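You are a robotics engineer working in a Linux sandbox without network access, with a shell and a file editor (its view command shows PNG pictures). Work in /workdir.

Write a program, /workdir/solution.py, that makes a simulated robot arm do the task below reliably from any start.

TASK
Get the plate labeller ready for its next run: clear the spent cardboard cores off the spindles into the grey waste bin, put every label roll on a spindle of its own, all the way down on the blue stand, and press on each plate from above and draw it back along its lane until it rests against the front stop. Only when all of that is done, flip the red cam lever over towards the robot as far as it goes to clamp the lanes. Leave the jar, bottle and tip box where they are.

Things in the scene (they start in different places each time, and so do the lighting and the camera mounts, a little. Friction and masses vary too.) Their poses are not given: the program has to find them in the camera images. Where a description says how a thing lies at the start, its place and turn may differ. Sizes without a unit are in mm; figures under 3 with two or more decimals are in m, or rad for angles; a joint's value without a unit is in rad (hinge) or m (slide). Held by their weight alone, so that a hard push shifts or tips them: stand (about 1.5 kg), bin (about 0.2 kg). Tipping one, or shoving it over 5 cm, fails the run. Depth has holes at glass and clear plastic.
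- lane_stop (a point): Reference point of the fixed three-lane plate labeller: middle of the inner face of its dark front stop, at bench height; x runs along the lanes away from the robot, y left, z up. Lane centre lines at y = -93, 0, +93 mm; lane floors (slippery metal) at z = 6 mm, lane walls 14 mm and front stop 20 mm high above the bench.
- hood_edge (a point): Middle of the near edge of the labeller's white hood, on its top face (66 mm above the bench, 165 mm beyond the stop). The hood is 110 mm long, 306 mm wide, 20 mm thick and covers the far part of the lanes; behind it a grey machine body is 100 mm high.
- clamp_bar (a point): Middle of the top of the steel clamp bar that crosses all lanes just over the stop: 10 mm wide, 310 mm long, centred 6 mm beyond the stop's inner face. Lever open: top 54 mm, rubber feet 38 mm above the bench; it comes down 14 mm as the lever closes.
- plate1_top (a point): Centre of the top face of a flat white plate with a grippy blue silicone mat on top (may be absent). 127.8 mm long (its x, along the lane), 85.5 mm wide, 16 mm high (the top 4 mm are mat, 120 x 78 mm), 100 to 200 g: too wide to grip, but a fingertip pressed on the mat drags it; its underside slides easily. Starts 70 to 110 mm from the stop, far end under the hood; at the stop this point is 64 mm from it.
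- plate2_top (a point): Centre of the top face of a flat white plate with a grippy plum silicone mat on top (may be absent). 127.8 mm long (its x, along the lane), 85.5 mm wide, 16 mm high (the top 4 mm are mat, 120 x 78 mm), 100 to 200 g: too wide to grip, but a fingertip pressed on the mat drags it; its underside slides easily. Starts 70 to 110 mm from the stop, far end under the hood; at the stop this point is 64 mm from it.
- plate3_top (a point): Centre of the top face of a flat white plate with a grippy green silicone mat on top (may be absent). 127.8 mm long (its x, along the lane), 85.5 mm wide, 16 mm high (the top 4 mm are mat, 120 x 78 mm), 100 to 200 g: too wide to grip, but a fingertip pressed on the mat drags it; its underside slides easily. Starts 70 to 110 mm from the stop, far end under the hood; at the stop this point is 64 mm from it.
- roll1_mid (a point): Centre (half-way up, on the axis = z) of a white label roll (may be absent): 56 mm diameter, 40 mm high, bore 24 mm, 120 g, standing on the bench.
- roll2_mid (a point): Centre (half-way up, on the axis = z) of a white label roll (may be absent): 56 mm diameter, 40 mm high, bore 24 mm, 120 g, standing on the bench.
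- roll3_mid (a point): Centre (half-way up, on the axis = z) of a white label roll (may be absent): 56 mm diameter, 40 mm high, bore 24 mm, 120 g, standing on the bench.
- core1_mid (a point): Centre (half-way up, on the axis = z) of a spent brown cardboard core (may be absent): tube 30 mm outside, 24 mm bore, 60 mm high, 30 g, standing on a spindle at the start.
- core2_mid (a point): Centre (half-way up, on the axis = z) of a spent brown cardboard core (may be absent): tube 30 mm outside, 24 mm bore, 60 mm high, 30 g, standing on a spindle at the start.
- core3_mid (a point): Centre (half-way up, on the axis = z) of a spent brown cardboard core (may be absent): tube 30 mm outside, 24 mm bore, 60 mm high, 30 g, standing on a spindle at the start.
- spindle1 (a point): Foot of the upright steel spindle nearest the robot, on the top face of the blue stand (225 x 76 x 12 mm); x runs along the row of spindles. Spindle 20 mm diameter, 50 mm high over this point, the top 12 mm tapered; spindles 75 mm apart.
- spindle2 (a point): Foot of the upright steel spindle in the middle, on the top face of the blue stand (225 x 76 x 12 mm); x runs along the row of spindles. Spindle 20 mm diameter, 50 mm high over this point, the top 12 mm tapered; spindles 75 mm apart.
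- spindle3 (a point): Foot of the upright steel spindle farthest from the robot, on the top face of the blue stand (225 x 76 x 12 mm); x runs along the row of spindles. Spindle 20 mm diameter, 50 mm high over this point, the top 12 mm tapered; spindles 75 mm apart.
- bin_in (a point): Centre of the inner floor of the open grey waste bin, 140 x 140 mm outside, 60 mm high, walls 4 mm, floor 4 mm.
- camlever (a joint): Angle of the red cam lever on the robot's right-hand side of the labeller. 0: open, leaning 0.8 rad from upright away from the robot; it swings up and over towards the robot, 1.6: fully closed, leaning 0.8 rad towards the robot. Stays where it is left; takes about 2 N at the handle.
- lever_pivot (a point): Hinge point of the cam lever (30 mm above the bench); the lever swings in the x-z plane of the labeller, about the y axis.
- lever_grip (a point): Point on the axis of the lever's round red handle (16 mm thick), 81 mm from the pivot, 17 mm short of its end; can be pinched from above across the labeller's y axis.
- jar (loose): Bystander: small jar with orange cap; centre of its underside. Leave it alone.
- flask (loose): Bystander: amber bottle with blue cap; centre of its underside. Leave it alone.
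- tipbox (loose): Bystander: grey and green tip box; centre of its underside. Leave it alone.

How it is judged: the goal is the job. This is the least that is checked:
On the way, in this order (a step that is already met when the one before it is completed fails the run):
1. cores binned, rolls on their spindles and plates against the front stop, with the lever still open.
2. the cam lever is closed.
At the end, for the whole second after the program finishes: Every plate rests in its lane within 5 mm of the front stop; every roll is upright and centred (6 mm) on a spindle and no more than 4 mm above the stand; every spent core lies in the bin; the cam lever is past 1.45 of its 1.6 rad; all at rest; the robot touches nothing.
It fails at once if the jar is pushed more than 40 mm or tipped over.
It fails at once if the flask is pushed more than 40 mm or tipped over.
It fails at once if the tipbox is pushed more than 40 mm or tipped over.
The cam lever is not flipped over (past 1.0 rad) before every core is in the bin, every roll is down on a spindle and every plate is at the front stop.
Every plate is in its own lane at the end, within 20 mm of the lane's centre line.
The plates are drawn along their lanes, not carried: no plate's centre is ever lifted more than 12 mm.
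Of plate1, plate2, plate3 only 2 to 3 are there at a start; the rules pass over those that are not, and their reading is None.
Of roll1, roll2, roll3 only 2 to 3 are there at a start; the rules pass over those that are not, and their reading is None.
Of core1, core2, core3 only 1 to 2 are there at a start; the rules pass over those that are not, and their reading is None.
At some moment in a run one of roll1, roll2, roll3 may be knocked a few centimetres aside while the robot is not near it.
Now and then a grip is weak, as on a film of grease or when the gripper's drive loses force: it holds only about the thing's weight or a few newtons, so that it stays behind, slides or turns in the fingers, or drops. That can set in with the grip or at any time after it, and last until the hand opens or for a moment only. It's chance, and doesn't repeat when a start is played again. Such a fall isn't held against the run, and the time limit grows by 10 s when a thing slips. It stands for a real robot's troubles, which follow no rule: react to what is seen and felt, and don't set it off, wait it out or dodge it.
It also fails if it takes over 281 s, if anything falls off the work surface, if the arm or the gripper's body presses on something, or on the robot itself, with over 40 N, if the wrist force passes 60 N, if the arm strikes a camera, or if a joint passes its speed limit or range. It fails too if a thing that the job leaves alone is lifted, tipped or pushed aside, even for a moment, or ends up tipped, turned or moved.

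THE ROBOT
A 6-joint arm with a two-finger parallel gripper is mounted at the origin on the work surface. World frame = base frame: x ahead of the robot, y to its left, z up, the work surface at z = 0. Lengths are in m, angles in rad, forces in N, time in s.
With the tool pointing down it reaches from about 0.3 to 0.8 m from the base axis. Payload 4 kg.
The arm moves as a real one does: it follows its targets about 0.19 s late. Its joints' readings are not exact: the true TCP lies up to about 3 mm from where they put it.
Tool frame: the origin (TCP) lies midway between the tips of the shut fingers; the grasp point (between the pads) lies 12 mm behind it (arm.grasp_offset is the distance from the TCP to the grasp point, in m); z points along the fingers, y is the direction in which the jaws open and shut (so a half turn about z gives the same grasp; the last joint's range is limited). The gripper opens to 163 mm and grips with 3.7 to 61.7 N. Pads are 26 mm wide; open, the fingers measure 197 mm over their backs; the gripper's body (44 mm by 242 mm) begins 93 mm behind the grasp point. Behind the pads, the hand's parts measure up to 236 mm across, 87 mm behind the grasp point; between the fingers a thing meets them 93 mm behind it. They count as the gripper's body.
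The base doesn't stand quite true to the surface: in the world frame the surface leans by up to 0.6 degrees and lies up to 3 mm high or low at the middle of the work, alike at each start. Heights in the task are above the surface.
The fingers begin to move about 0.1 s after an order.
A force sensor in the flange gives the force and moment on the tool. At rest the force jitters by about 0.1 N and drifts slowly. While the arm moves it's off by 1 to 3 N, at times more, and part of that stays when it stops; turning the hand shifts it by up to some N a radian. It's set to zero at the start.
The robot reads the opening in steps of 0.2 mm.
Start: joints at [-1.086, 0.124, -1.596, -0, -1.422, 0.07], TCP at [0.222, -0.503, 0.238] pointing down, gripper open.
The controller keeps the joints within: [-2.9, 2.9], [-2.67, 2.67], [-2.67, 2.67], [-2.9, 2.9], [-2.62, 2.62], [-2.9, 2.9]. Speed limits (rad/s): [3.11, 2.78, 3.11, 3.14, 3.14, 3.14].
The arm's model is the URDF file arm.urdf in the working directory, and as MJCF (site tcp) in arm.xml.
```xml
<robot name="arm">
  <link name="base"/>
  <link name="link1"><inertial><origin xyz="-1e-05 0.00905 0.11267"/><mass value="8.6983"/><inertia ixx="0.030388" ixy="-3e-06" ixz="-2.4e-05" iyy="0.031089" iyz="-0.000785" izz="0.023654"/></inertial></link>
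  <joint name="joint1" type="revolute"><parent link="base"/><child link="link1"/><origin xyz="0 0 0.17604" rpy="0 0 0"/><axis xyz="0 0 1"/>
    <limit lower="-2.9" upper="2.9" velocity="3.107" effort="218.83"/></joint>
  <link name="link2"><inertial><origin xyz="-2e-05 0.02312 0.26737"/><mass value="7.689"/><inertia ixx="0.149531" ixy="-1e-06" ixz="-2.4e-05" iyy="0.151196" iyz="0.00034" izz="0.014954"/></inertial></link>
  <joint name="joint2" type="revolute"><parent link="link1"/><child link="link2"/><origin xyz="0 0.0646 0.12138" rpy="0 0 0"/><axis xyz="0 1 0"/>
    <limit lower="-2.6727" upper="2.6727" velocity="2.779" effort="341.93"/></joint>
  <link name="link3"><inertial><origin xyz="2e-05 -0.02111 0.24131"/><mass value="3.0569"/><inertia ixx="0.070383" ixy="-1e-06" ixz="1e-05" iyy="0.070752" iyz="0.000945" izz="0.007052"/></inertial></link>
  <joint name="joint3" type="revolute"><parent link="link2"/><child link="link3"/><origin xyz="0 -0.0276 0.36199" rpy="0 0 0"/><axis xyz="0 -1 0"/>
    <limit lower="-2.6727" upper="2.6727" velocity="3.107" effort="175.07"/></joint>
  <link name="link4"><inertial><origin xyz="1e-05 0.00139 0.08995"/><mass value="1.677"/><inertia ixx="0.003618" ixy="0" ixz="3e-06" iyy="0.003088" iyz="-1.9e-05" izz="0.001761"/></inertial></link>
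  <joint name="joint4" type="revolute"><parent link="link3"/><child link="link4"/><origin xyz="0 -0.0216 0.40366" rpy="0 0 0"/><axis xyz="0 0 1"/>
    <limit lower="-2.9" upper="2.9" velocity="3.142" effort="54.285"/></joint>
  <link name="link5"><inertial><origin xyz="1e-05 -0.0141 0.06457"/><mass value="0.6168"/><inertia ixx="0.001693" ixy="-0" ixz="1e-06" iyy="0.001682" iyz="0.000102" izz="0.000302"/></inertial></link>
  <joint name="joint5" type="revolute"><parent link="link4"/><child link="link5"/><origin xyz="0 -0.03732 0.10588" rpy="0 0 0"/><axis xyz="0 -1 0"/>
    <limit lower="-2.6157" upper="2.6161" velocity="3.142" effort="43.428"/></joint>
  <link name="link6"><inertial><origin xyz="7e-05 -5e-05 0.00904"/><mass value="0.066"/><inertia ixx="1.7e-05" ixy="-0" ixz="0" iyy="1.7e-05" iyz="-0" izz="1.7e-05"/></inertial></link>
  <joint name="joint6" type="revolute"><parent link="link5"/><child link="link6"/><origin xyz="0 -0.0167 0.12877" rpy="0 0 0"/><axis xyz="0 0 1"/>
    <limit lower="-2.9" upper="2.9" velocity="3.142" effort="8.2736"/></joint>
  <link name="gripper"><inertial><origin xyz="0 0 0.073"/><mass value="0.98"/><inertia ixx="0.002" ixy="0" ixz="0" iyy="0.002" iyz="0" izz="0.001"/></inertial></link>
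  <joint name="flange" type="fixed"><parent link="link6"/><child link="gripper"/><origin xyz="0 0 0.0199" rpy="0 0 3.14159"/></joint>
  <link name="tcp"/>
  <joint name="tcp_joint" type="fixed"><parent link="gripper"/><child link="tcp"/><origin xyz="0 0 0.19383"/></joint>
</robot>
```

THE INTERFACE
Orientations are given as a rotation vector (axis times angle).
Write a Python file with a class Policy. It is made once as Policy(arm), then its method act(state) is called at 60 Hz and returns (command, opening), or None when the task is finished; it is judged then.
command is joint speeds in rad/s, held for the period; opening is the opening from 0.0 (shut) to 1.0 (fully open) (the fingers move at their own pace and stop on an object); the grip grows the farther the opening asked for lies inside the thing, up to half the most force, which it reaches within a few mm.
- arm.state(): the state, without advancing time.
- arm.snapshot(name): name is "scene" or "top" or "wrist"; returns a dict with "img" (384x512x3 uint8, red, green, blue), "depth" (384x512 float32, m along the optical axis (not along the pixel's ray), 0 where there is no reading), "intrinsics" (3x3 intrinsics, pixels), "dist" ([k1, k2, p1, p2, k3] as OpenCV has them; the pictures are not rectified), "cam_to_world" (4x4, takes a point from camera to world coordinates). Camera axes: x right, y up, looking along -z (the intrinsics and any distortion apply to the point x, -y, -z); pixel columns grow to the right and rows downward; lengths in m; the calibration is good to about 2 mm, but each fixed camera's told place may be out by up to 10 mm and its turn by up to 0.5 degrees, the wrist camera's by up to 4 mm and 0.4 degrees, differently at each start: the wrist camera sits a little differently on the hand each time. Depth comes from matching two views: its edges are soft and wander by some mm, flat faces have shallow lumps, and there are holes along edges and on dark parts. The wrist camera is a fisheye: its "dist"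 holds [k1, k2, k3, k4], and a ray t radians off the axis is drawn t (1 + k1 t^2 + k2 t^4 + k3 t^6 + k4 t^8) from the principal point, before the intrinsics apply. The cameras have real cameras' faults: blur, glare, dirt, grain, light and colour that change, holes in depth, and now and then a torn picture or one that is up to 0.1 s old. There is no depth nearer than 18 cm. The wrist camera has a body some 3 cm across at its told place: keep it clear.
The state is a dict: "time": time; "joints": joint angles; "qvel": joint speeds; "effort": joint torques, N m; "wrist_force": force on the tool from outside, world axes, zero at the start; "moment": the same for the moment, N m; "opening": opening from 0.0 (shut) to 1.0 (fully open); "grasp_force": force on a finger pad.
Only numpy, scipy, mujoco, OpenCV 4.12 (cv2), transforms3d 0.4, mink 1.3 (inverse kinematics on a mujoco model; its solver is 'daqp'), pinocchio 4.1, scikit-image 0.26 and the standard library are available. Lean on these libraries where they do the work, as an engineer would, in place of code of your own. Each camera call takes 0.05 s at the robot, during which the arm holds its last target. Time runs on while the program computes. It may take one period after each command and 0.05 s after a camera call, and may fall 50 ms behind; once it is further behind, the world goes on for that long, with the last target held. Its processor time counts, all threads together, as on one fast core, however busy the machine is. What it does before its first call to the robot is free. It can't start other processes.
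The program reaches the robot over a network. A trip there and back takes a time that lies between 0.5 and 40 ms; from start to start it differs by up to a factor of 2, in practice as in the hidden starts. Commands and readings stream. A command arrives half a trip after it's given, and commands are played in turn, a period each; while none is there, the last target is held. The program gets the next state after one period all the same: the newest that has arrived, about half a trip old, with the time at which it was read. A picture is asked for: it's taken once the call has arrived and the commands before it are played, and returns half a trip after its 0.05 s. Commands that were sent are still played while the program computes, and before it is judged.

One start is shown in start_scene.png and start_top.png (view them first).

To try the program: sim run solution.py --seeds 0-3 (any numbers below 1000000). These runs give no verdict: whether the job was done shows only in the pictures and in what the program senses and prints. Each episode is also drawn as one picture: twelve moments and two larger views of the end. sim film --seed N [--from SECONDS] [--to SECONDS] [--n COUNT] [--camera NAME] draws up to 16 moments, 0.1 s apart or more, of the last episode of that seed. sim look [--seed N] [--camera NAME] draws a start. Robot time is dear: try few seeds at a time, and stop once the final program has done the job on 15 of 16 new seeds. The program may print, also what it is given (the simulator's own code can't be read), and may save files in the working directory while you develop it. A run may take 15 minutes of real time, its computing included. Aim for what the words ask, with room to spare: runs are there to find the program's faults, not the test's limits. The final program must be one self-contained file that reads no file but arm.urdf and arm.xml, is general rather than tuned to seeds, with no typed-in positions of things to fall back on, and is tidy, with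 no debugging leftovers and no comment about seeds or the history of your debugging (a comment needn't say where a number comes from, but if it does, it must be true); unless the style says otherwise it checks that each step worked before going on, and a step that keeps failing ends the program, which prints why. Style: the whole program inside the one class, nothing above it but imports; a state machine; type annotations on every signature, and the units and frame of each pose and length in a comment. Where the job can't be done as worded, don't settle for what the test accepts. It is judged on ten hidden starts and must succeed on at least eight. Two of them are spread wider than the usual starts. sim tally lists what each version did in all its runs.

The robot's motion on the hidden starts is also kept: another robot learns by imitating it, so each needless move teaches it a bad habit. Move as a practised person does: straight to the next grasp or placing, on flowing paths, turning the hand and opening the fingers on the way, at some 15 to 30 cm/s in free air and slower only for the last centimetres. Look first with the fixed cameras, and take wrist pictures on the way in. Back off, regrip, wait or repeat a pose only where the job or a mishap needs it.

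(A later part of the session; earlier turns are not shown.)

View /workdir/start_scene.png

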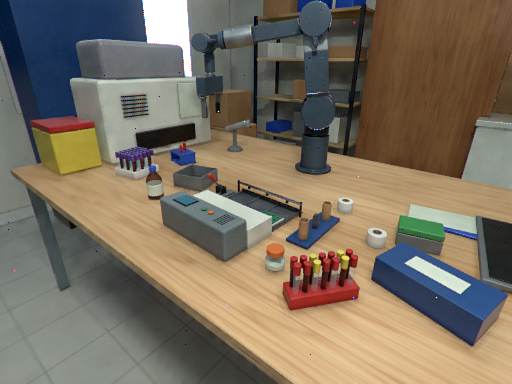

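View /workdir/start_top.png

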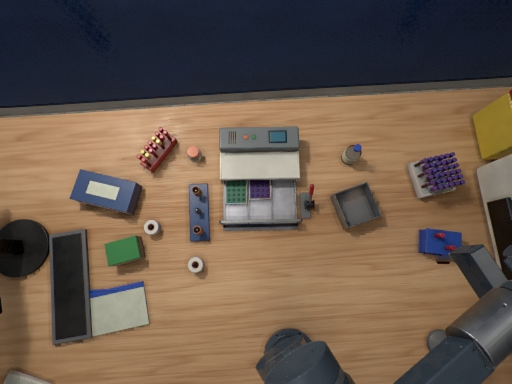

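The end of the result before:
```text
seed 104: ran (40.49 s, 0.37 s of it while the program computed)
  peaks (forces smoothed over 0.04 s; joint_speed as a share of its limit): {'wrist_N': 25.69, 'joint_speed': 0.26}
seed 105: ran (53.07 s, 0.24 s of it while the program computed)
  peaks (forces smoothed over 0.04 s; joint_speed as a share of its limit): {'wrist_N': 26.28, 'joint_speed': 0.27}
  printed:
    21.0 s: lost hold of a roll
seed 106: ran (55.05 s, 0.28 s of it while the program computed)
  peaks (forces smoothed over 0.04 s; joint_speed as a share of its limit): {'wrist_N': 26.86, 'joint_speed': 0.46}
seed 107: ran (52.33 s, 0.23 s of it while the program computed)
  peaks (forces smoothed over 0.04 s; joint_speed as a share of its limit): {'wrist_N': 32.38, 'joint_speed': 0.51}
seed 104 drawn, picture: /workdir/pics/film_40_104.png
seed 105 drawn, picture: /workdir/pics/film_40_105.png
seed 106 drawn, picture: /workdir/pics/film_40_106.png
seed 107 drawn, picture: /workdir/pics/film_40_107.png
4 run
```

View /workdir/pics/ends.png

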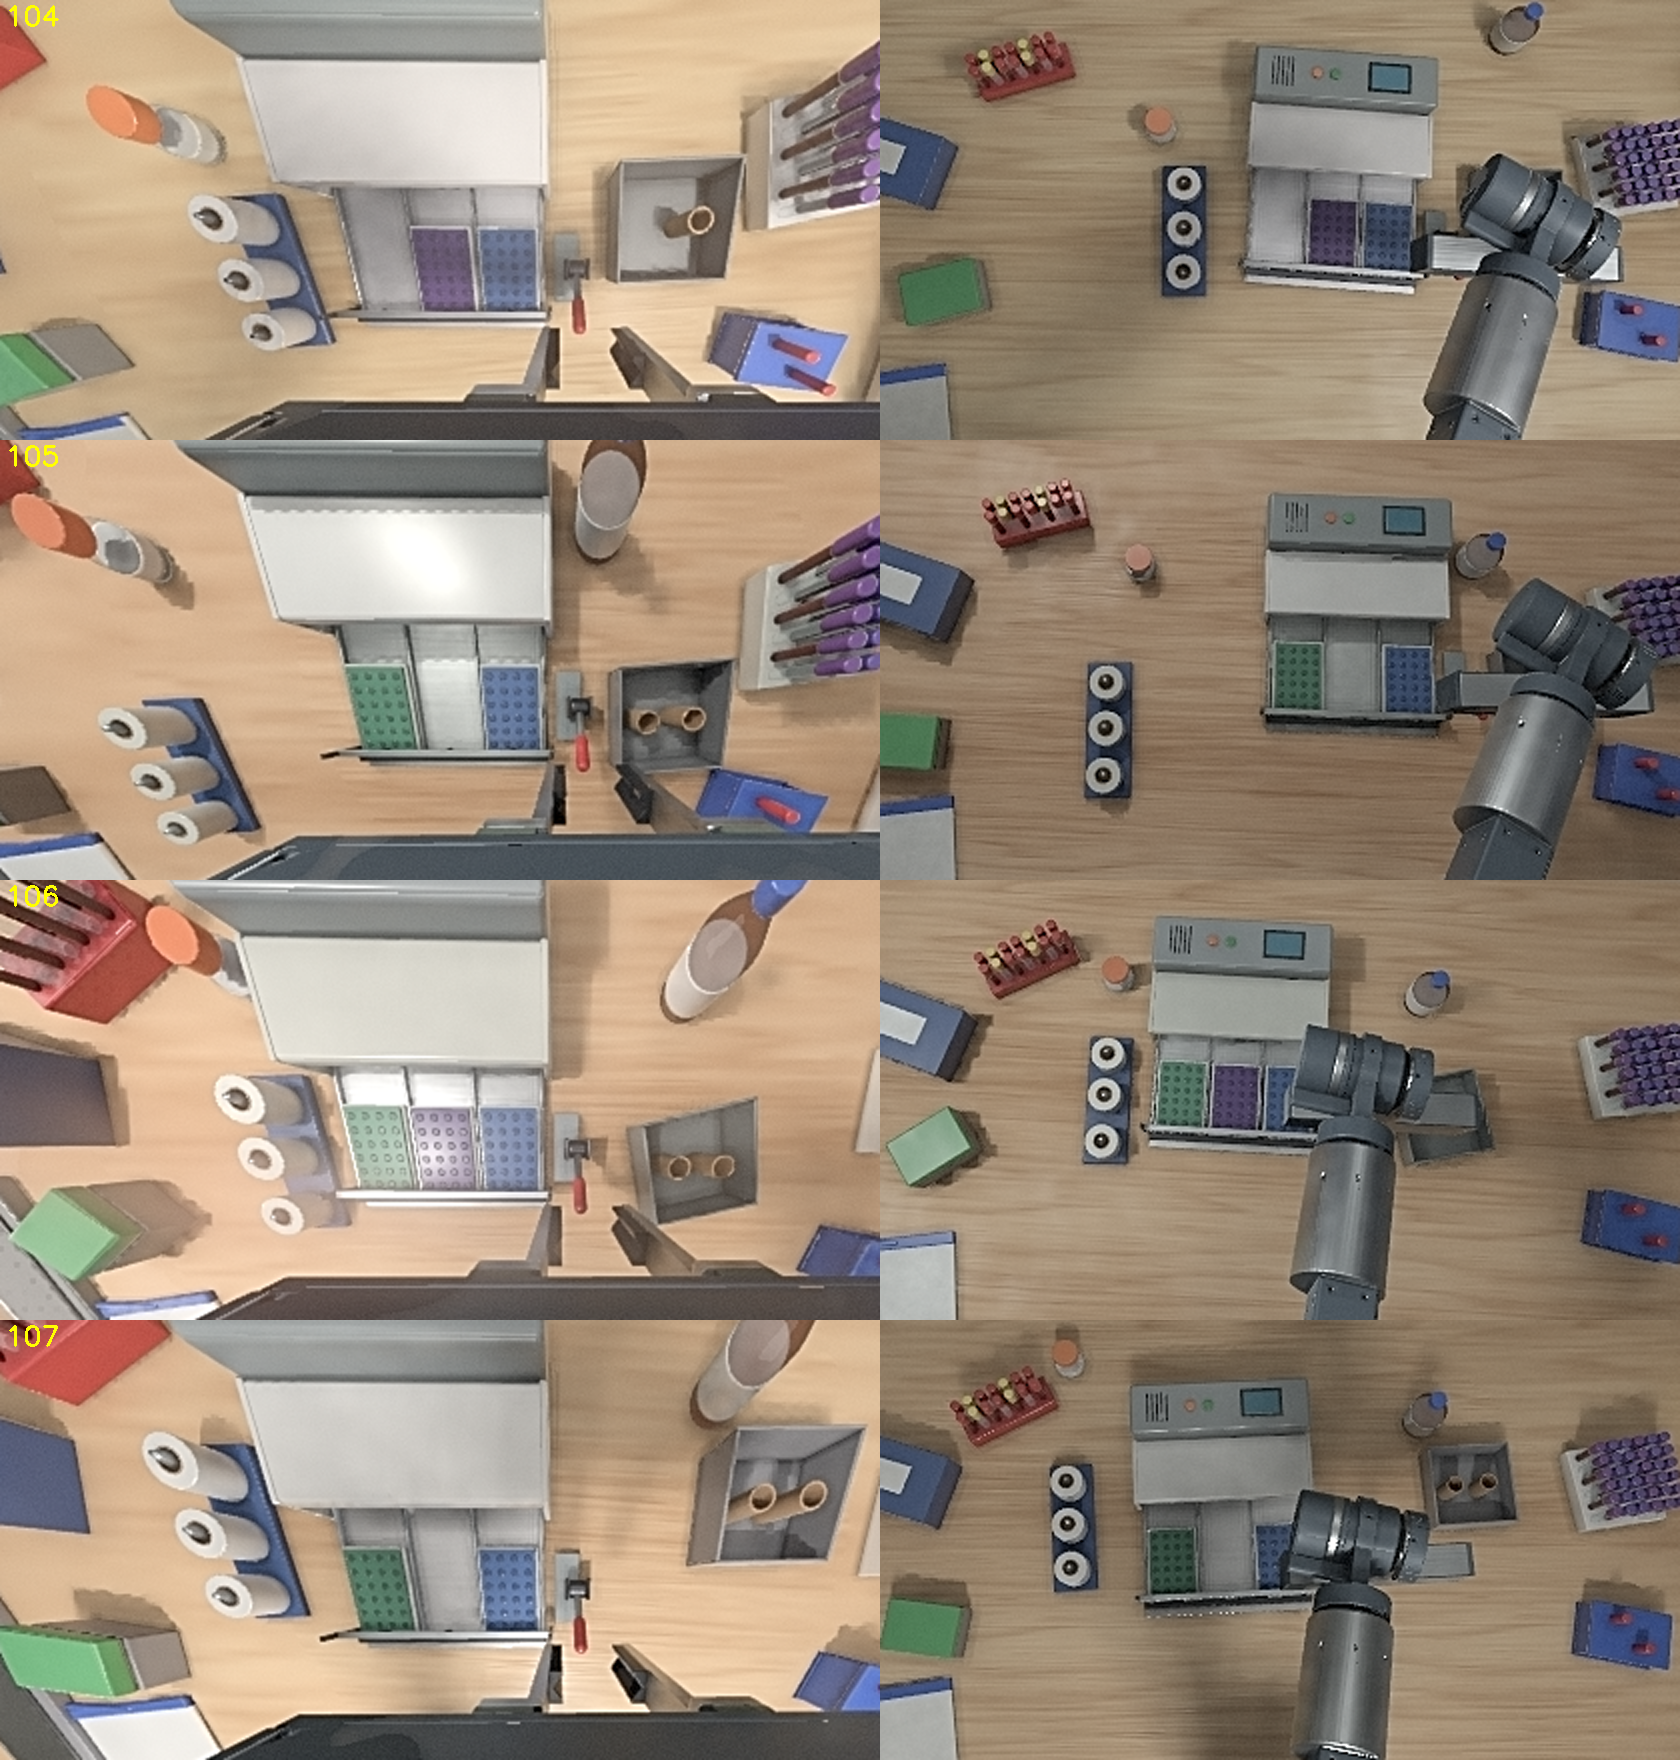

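```bash
cd /workdir && sim run solution.py --seeds 108-111 && python dev/ends.py pics/film_*_10[89].png pics/film_*_11[01].png
```

View /workdir/pics/ends.png

```text
seed 108: ran (37.42 s, 0.22 s of it while the program computed)
  peaks (forces smoothed over 0.04 s; joint_speed as a share of its limit): {'wrist_N': 26.58, 'joint_speed': 0.22}
seed 109: ran (41.49 s, 0.24 s of it while the program computed)
  peaks (forces smoothed over 0.04 s; joint_speed as a share of its limit): {'wrist_N': 26.29, 'joint_speed': 0.49}
seed 110: ran (53.13 s, 0.23 s of it while the program computed)
  peaks (forces smoothed over 0.04 s; joint_speed as a share of its limit): {'wrist_N': 27.74, 'joint_speed': 0.45}
  printed:
    14.7 s: lost hold of a core
seed 111: ran (38.7 s, 0.24 s of it while the program computed)
  peaks (forces smoothed over 0.04 s; joint_speed as a share of its limit): {'wrist_N': 26.49, 'joint_speed': 0.44}
seed 108 drawn, picture: /workdir/pics/film_44_108.png
seed 109 drawn, picture: /workdir/pics/film_44_109.png
seed 110 drawn, picture: /workdir/pics/film_44_110.png
seed 111 drawn, picture: /workdir/pics/film_44_111.png
4 run
```

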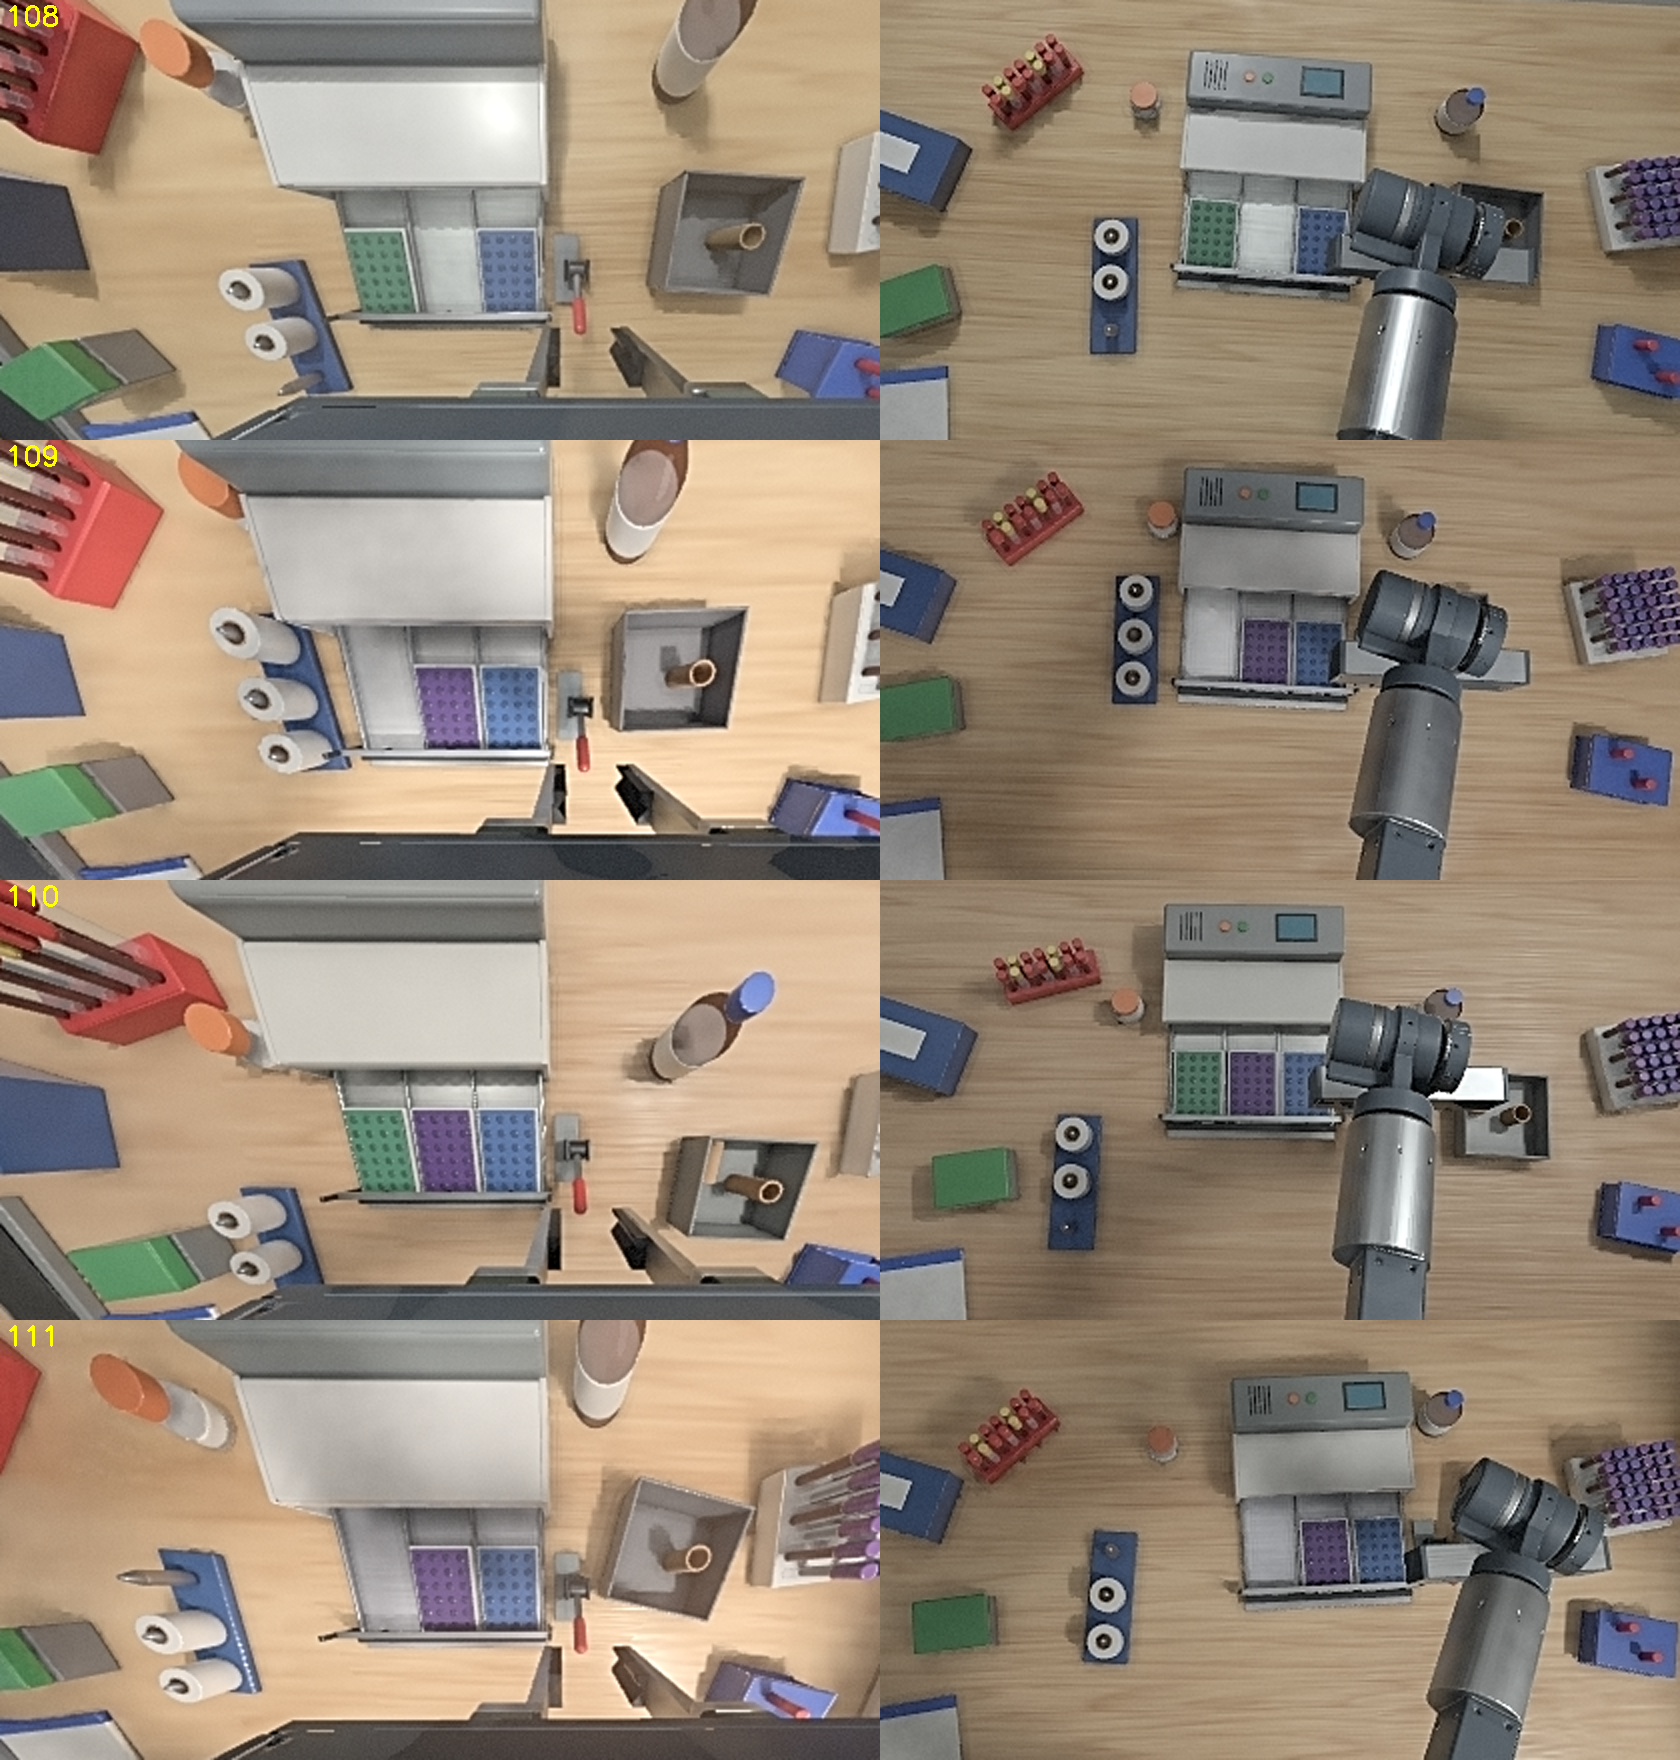

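```bash
cd /workdir && sim run solution.py --seeds 112-115 && python dev/ends.py pics/film_*_11[2-5].png
```

View /workdir/pics/ends.png

```text
seed 112: ran (44.89 s, 0.28 s of it while the program computed)
  peaks (forces smoothed over 0.04 s; joint_speed as a share of its limit): {'wrist_N': 27.06, 'joint_speed': 0.25}
seed 113: ran (44.79 s, 0.33 s of it while the program computed)
  peaks (forces smoothed over 0.04 s; joint_speed as a share of its limit): {'wrist_N': 27.99, 'joint_speed': 0.27}
seed 114: ran (46.19 s, 0.11 s of it while the program computed)
  peaks (forces smoothed over 0.04 s; joint_speed as a share of its limit): {'wrist_N': 28.54, 'joint_speed': 0.39}
seed 115: ran (50.5 s, 0.37 s of it while the program computed)
  peaks (forces smoothed over 0.04 s; joint_speed as a share of its limit): {'wrist_N': 29.92, 'joint_speed': 0.25}
seed 112 drawn, picture: /workdir/pics/film_48_112.png
seed 113 drawn, picture: /workdir/pics/film_48_113.png
seed 114 drawn, picture: /workdir/pics/film_48_114.png
seed 115 drawn, picture: /workdir/pics/film_48_115.png
4 run
```

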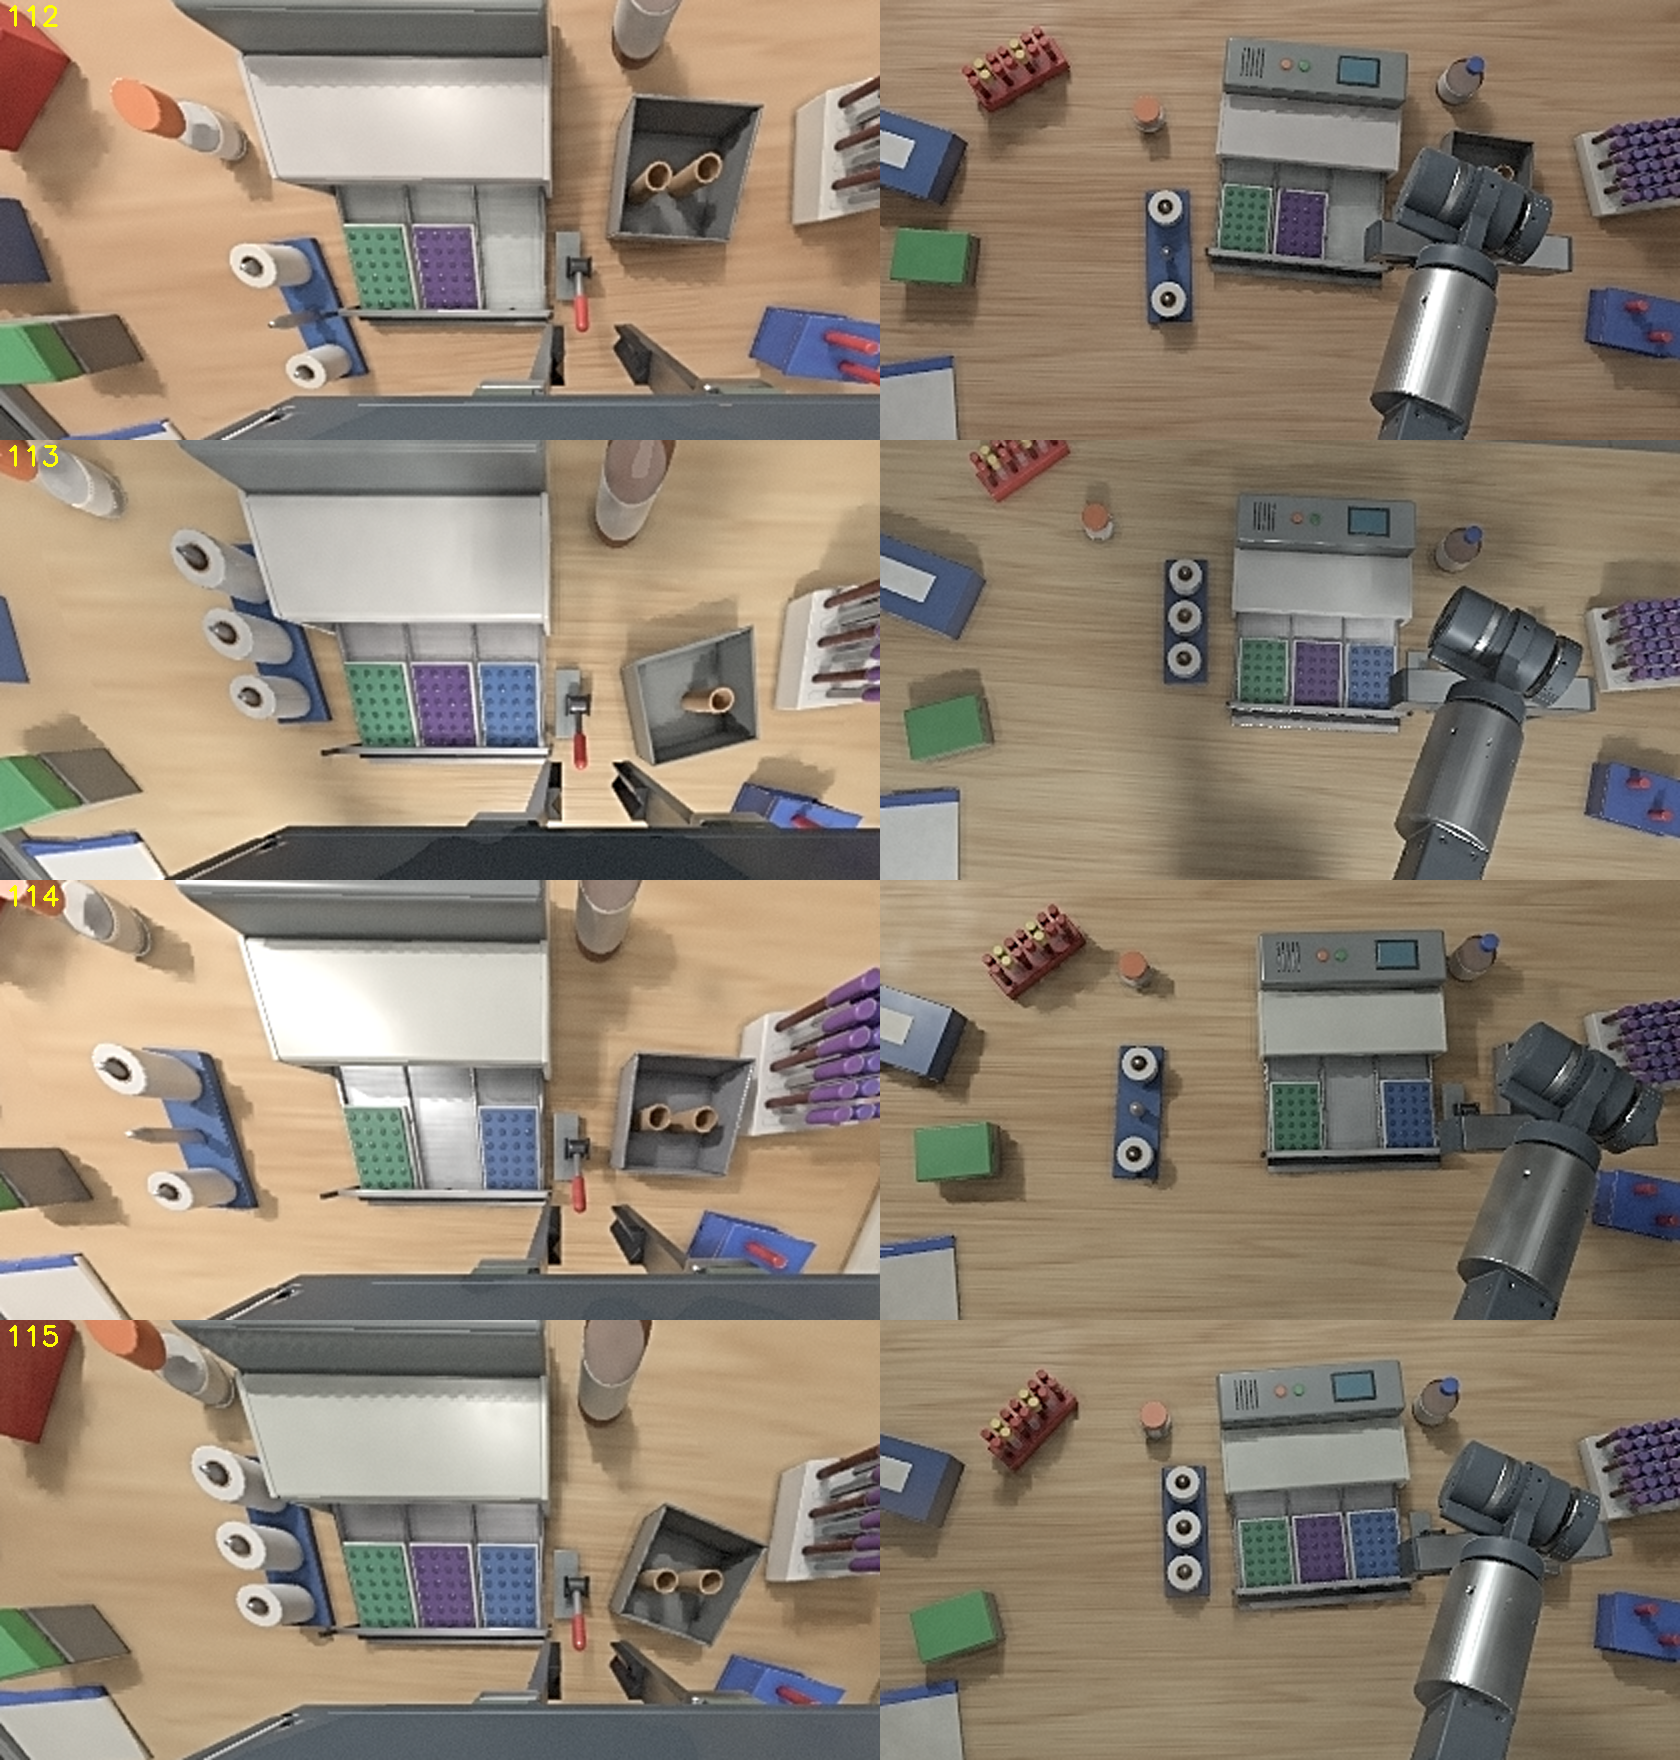

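```bash
cd /workdir && for s in $(seq 100 115); do sim look --seed $s --camera top; done | tee /tmp/looks.txt | tail -2
python - <<'E'
import re,cv2,numpy as np
fs=re.findall(r'/workdir/\S+\.png',open('/tmp/looks.txt').read()); print(len(fs),cv2.imread(fs[0]).shape)
ims=[]
for s,f in zip(range(100,116),fs):
    im=cv2.imread(f); h,w=im.shape[:2]; im=cv2.resize(im[int(h*.28):int(h*.85),int(w*.2):int(w*.85)],(480,316),interpolation=cv2.INTER_CUBIC); cv2.putText(im,str(s),(5,22),0,0.8,(0,255,255),2); ims.append(im)
cv2.imwrite('pics/starts.png',np.vstack([np.hstack(ims[i:i+4]) for i in range(0,16,4)]))
E
sim film --seed 110 --from 13.5 --to 20 --n 12 --camera wrist; sim film --seed 105 --from 20 --to 24.5 --n 9 --camera wrist; sim tally | tail -5; md5sum solution.py
```

View /workdir/pics/starts.png

```text
picture: /workdir/pics/look_21.png
picture: /workdir/pics/look_22.png
16 (384, 512, 3)
picture: /workdir/pics/part_5_110.png
picture: /workdir/pics/part_6_105.png
version 8, dev/drop.py: 7 runs, on seeds 8-11,16-18; peak wrist force 60 N, highest fall 95 mm, largest shift of a thing to be left alone 0 mm
version 9, dev/exp2.py: 2 runs, on seeds 12-13; peak wrist force 38 N, highest fall 24 mm, largest shift of a thing to be left alone 0 mm
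version 10, dev/wrap.py: 2 runs, on seeds 14-15; peak wrist force 30 N, highest fall 32 mm, largest shift of a thing to be left alone 0 mm
version 11, dev/drop2.py: 1 runs, on seeds 16; peak wrist force 25 N, highest fall 32 mm, largest shift of a thing to be left alone 0 mm
version 12, solution.py as it stands: 16 runs, on seeds 100-115; peak wrist force 32 N, highest fall 32 mm, largest shift of a thing to be left alone 0 mm
0227276385edbbf03518391c2c04f546  solution.py
```

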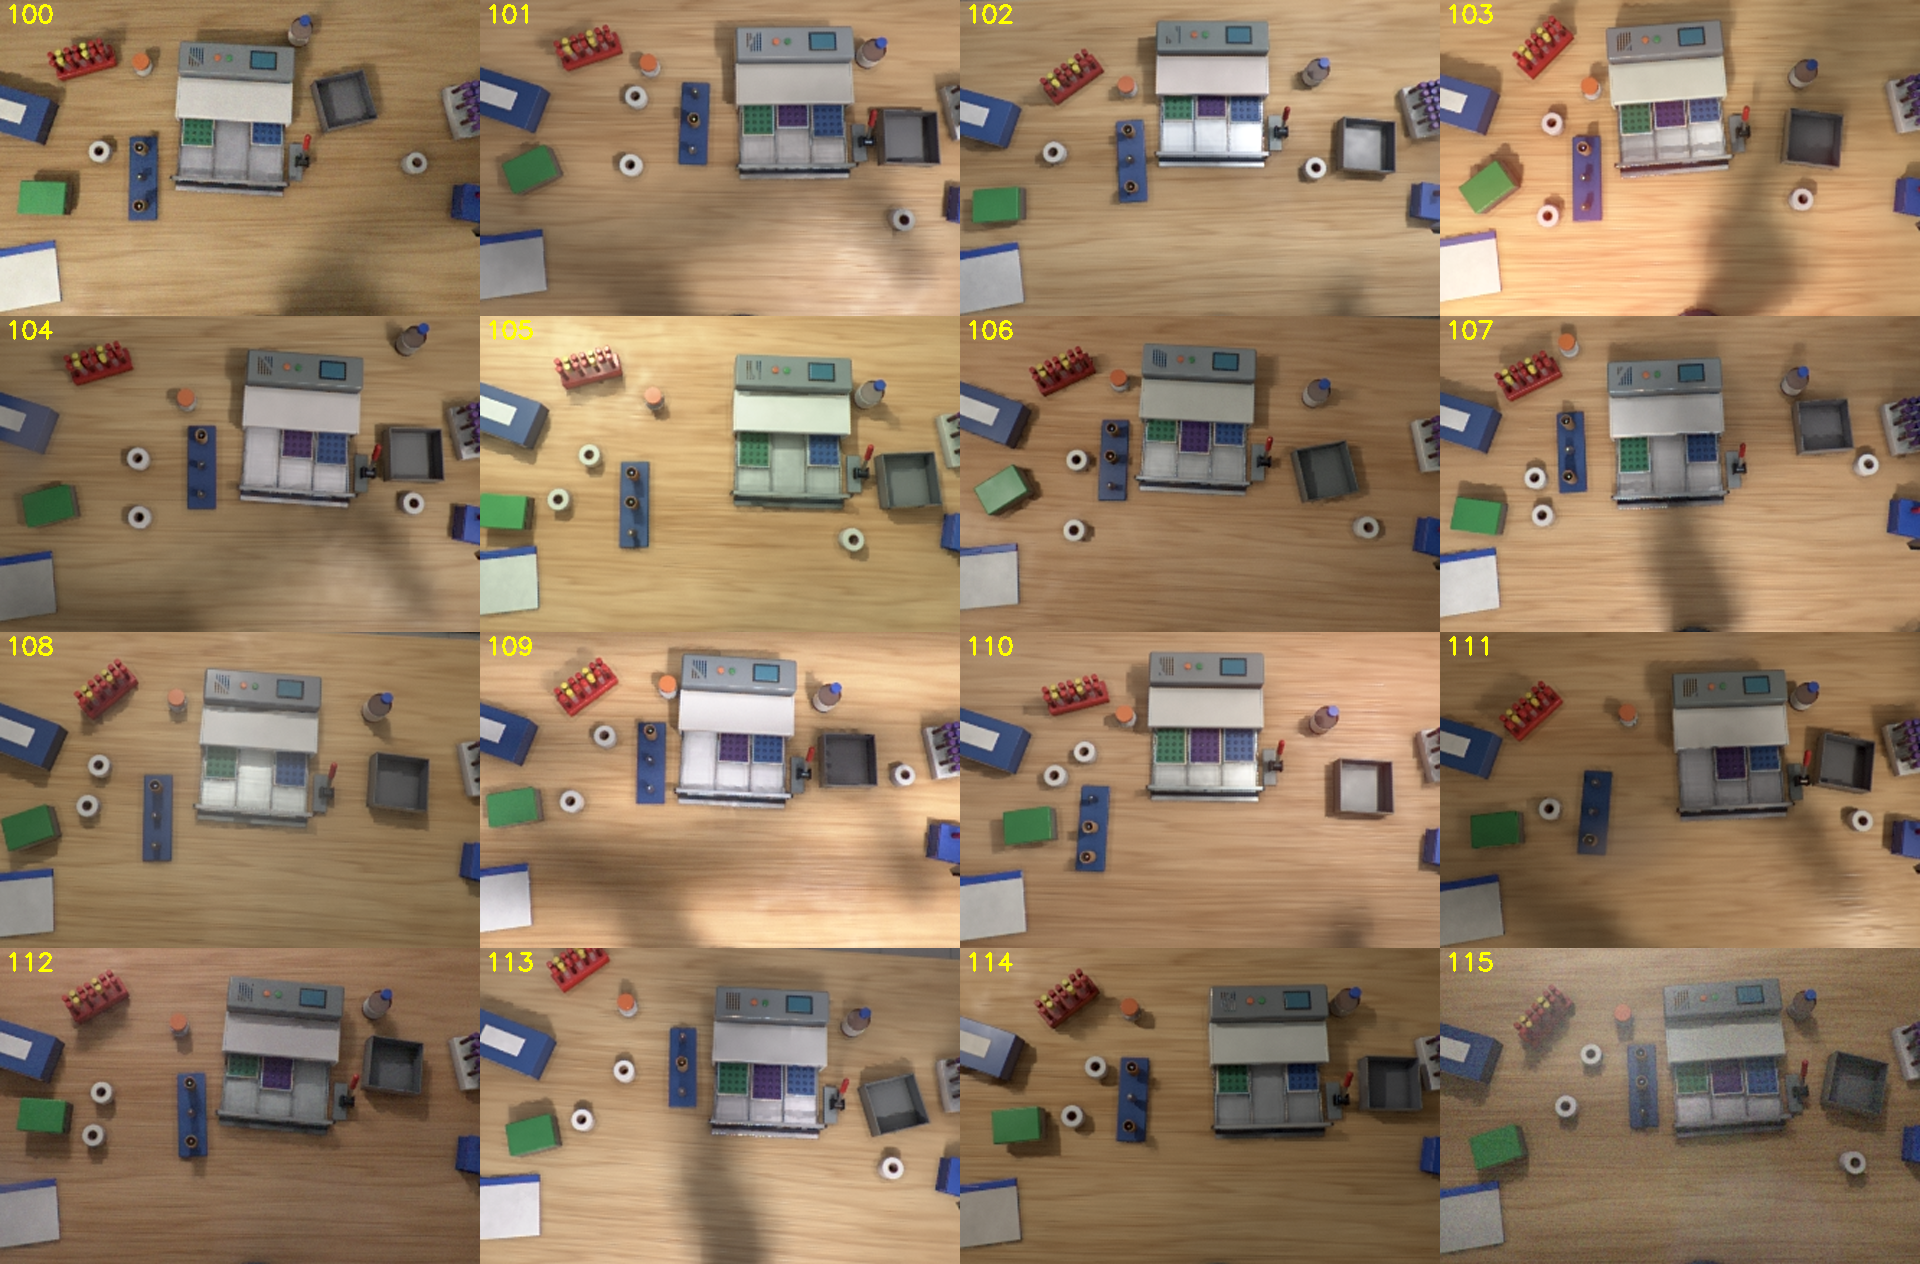

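View /workdir/pics/part_5_110.png

View /workdir/pics/part_6_105.png

```bash
cd /workdir && grep -n -i "seed\|debug\|todo\|open(\"" solution.py; grep -n "print(" solution.py; awk 'length>120' solution.py | wc -l; rm -rf __pycache__; sim tally
```

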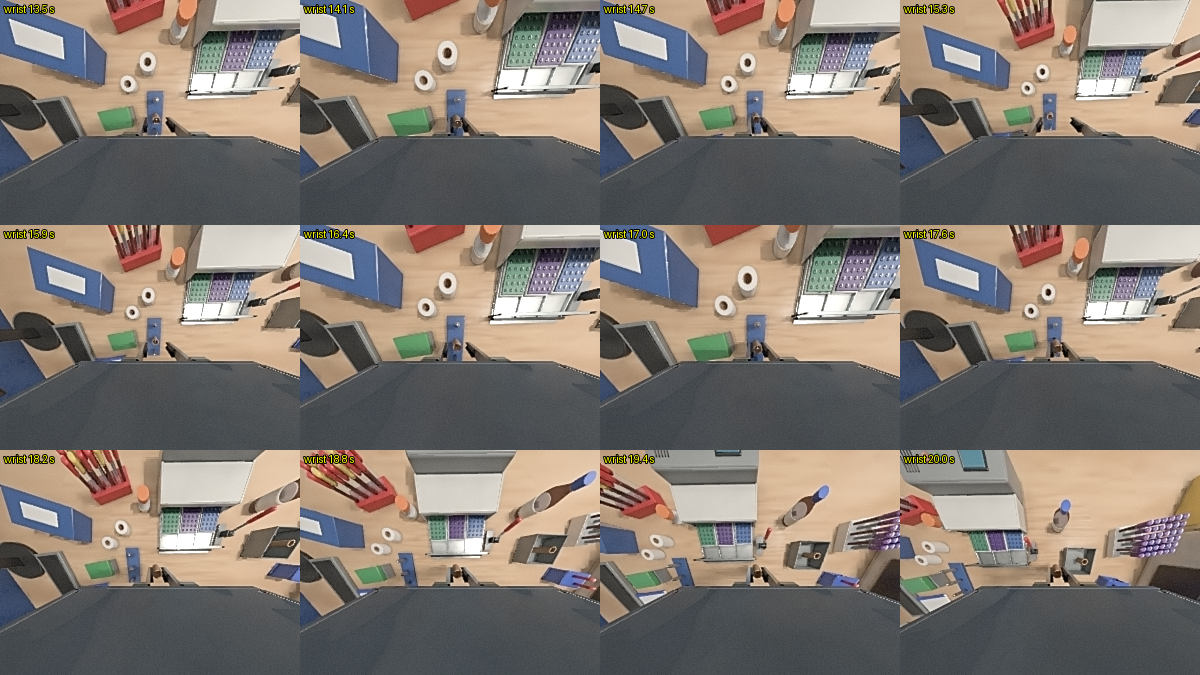

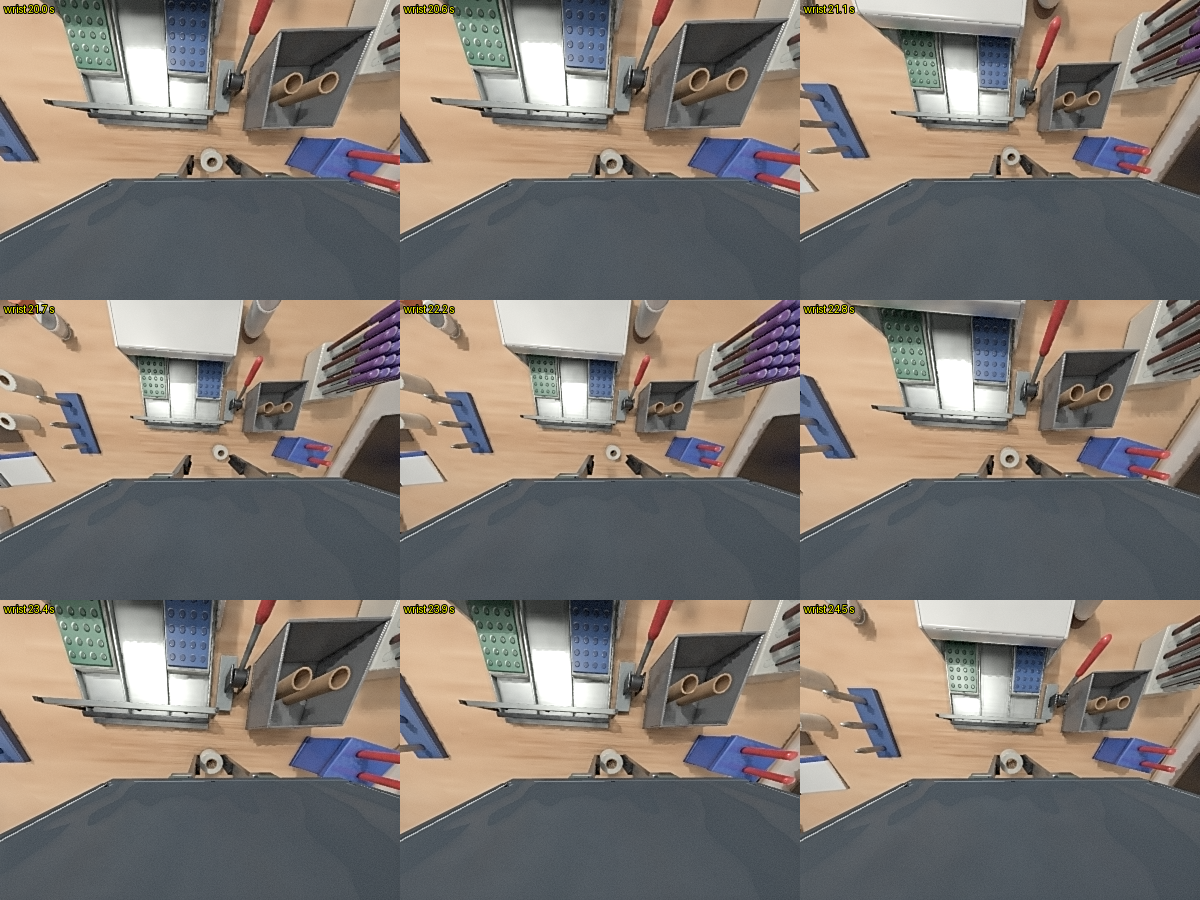

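```text
206:            print(f"Stopped in state '{name}': {reason}")
213:        print(f"{self.now['time']:.1f} s: {what}")
0
version 1, dev/probe0.py: 8 runs, on seeds 0-7; peak wrist force 0 N, highest fall 0 mm, largest shift of a thing to be left alone 0 mm
version 2, dev/probe1.py: 1 runs, on seeds 1; peak wrist force 45 N, highest fall 0 mm, largest shift of a thing to be left alone 0 mm
version 3, dev/wrap.py: 1 runs, on seeds 1; peak wrist force 7 N, highest fall 19 mm, largest shift of a thing to be left alone 0 mm
version 4, dev/exp1.py: 1 runs, on seeds 0; peak wrist force 42 N, highest fall 24 mm, largest shift of a thing to be left alone 0 mm
version 5, dev/wrap.py: 4 runs, on seeds 2-5; peak wrist force 50 N, highest fall 30 mm, largest shift of a thing to be left alone 0 mm
version 6, dev/wrap.py: 4 runs, on seeds 5-8; peak wrist force 70 N, highest fall 30 mm, largest shift of a thing to be left alone 0 mm
version 7, dev/wrap.py: 1 runs, on seeds 8; peak wrist force 63 N, highest fall 24 mm, largest shift of a thing to be left alone 0 mm
version 8, dev/drop.py: 7 runs, on seeds 8-11,16-18; peak wrist force 60 N, highest fall 95 mm, largest shift of a thing to be left alone 0 mm
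version 9, dev/exp2.py: 2 runs, on seeds 12-13; peak wrist force 38 N, highest fall 24 mm, largest shift of a thing to be left alone 0 mm
version 10, dev/wrap.py: 2 runs, on seeds 14-15; peak wrist force 30 N, highest fall 32 mm, largest shift of a thing to be left alone 0 mm
version 11, dev/drop2.py: 1 runs, on seeds 16; peak wrist force 25 N, highest fall 32 mm, largest shift of a thing to be left alone 0 mm
version 12, solution.py as it stands: 16 runs, on seeds 100-115; peak wrist force 32 N, highest fall 32 mm, largest shift of a thing to be left alone 0 mm
```

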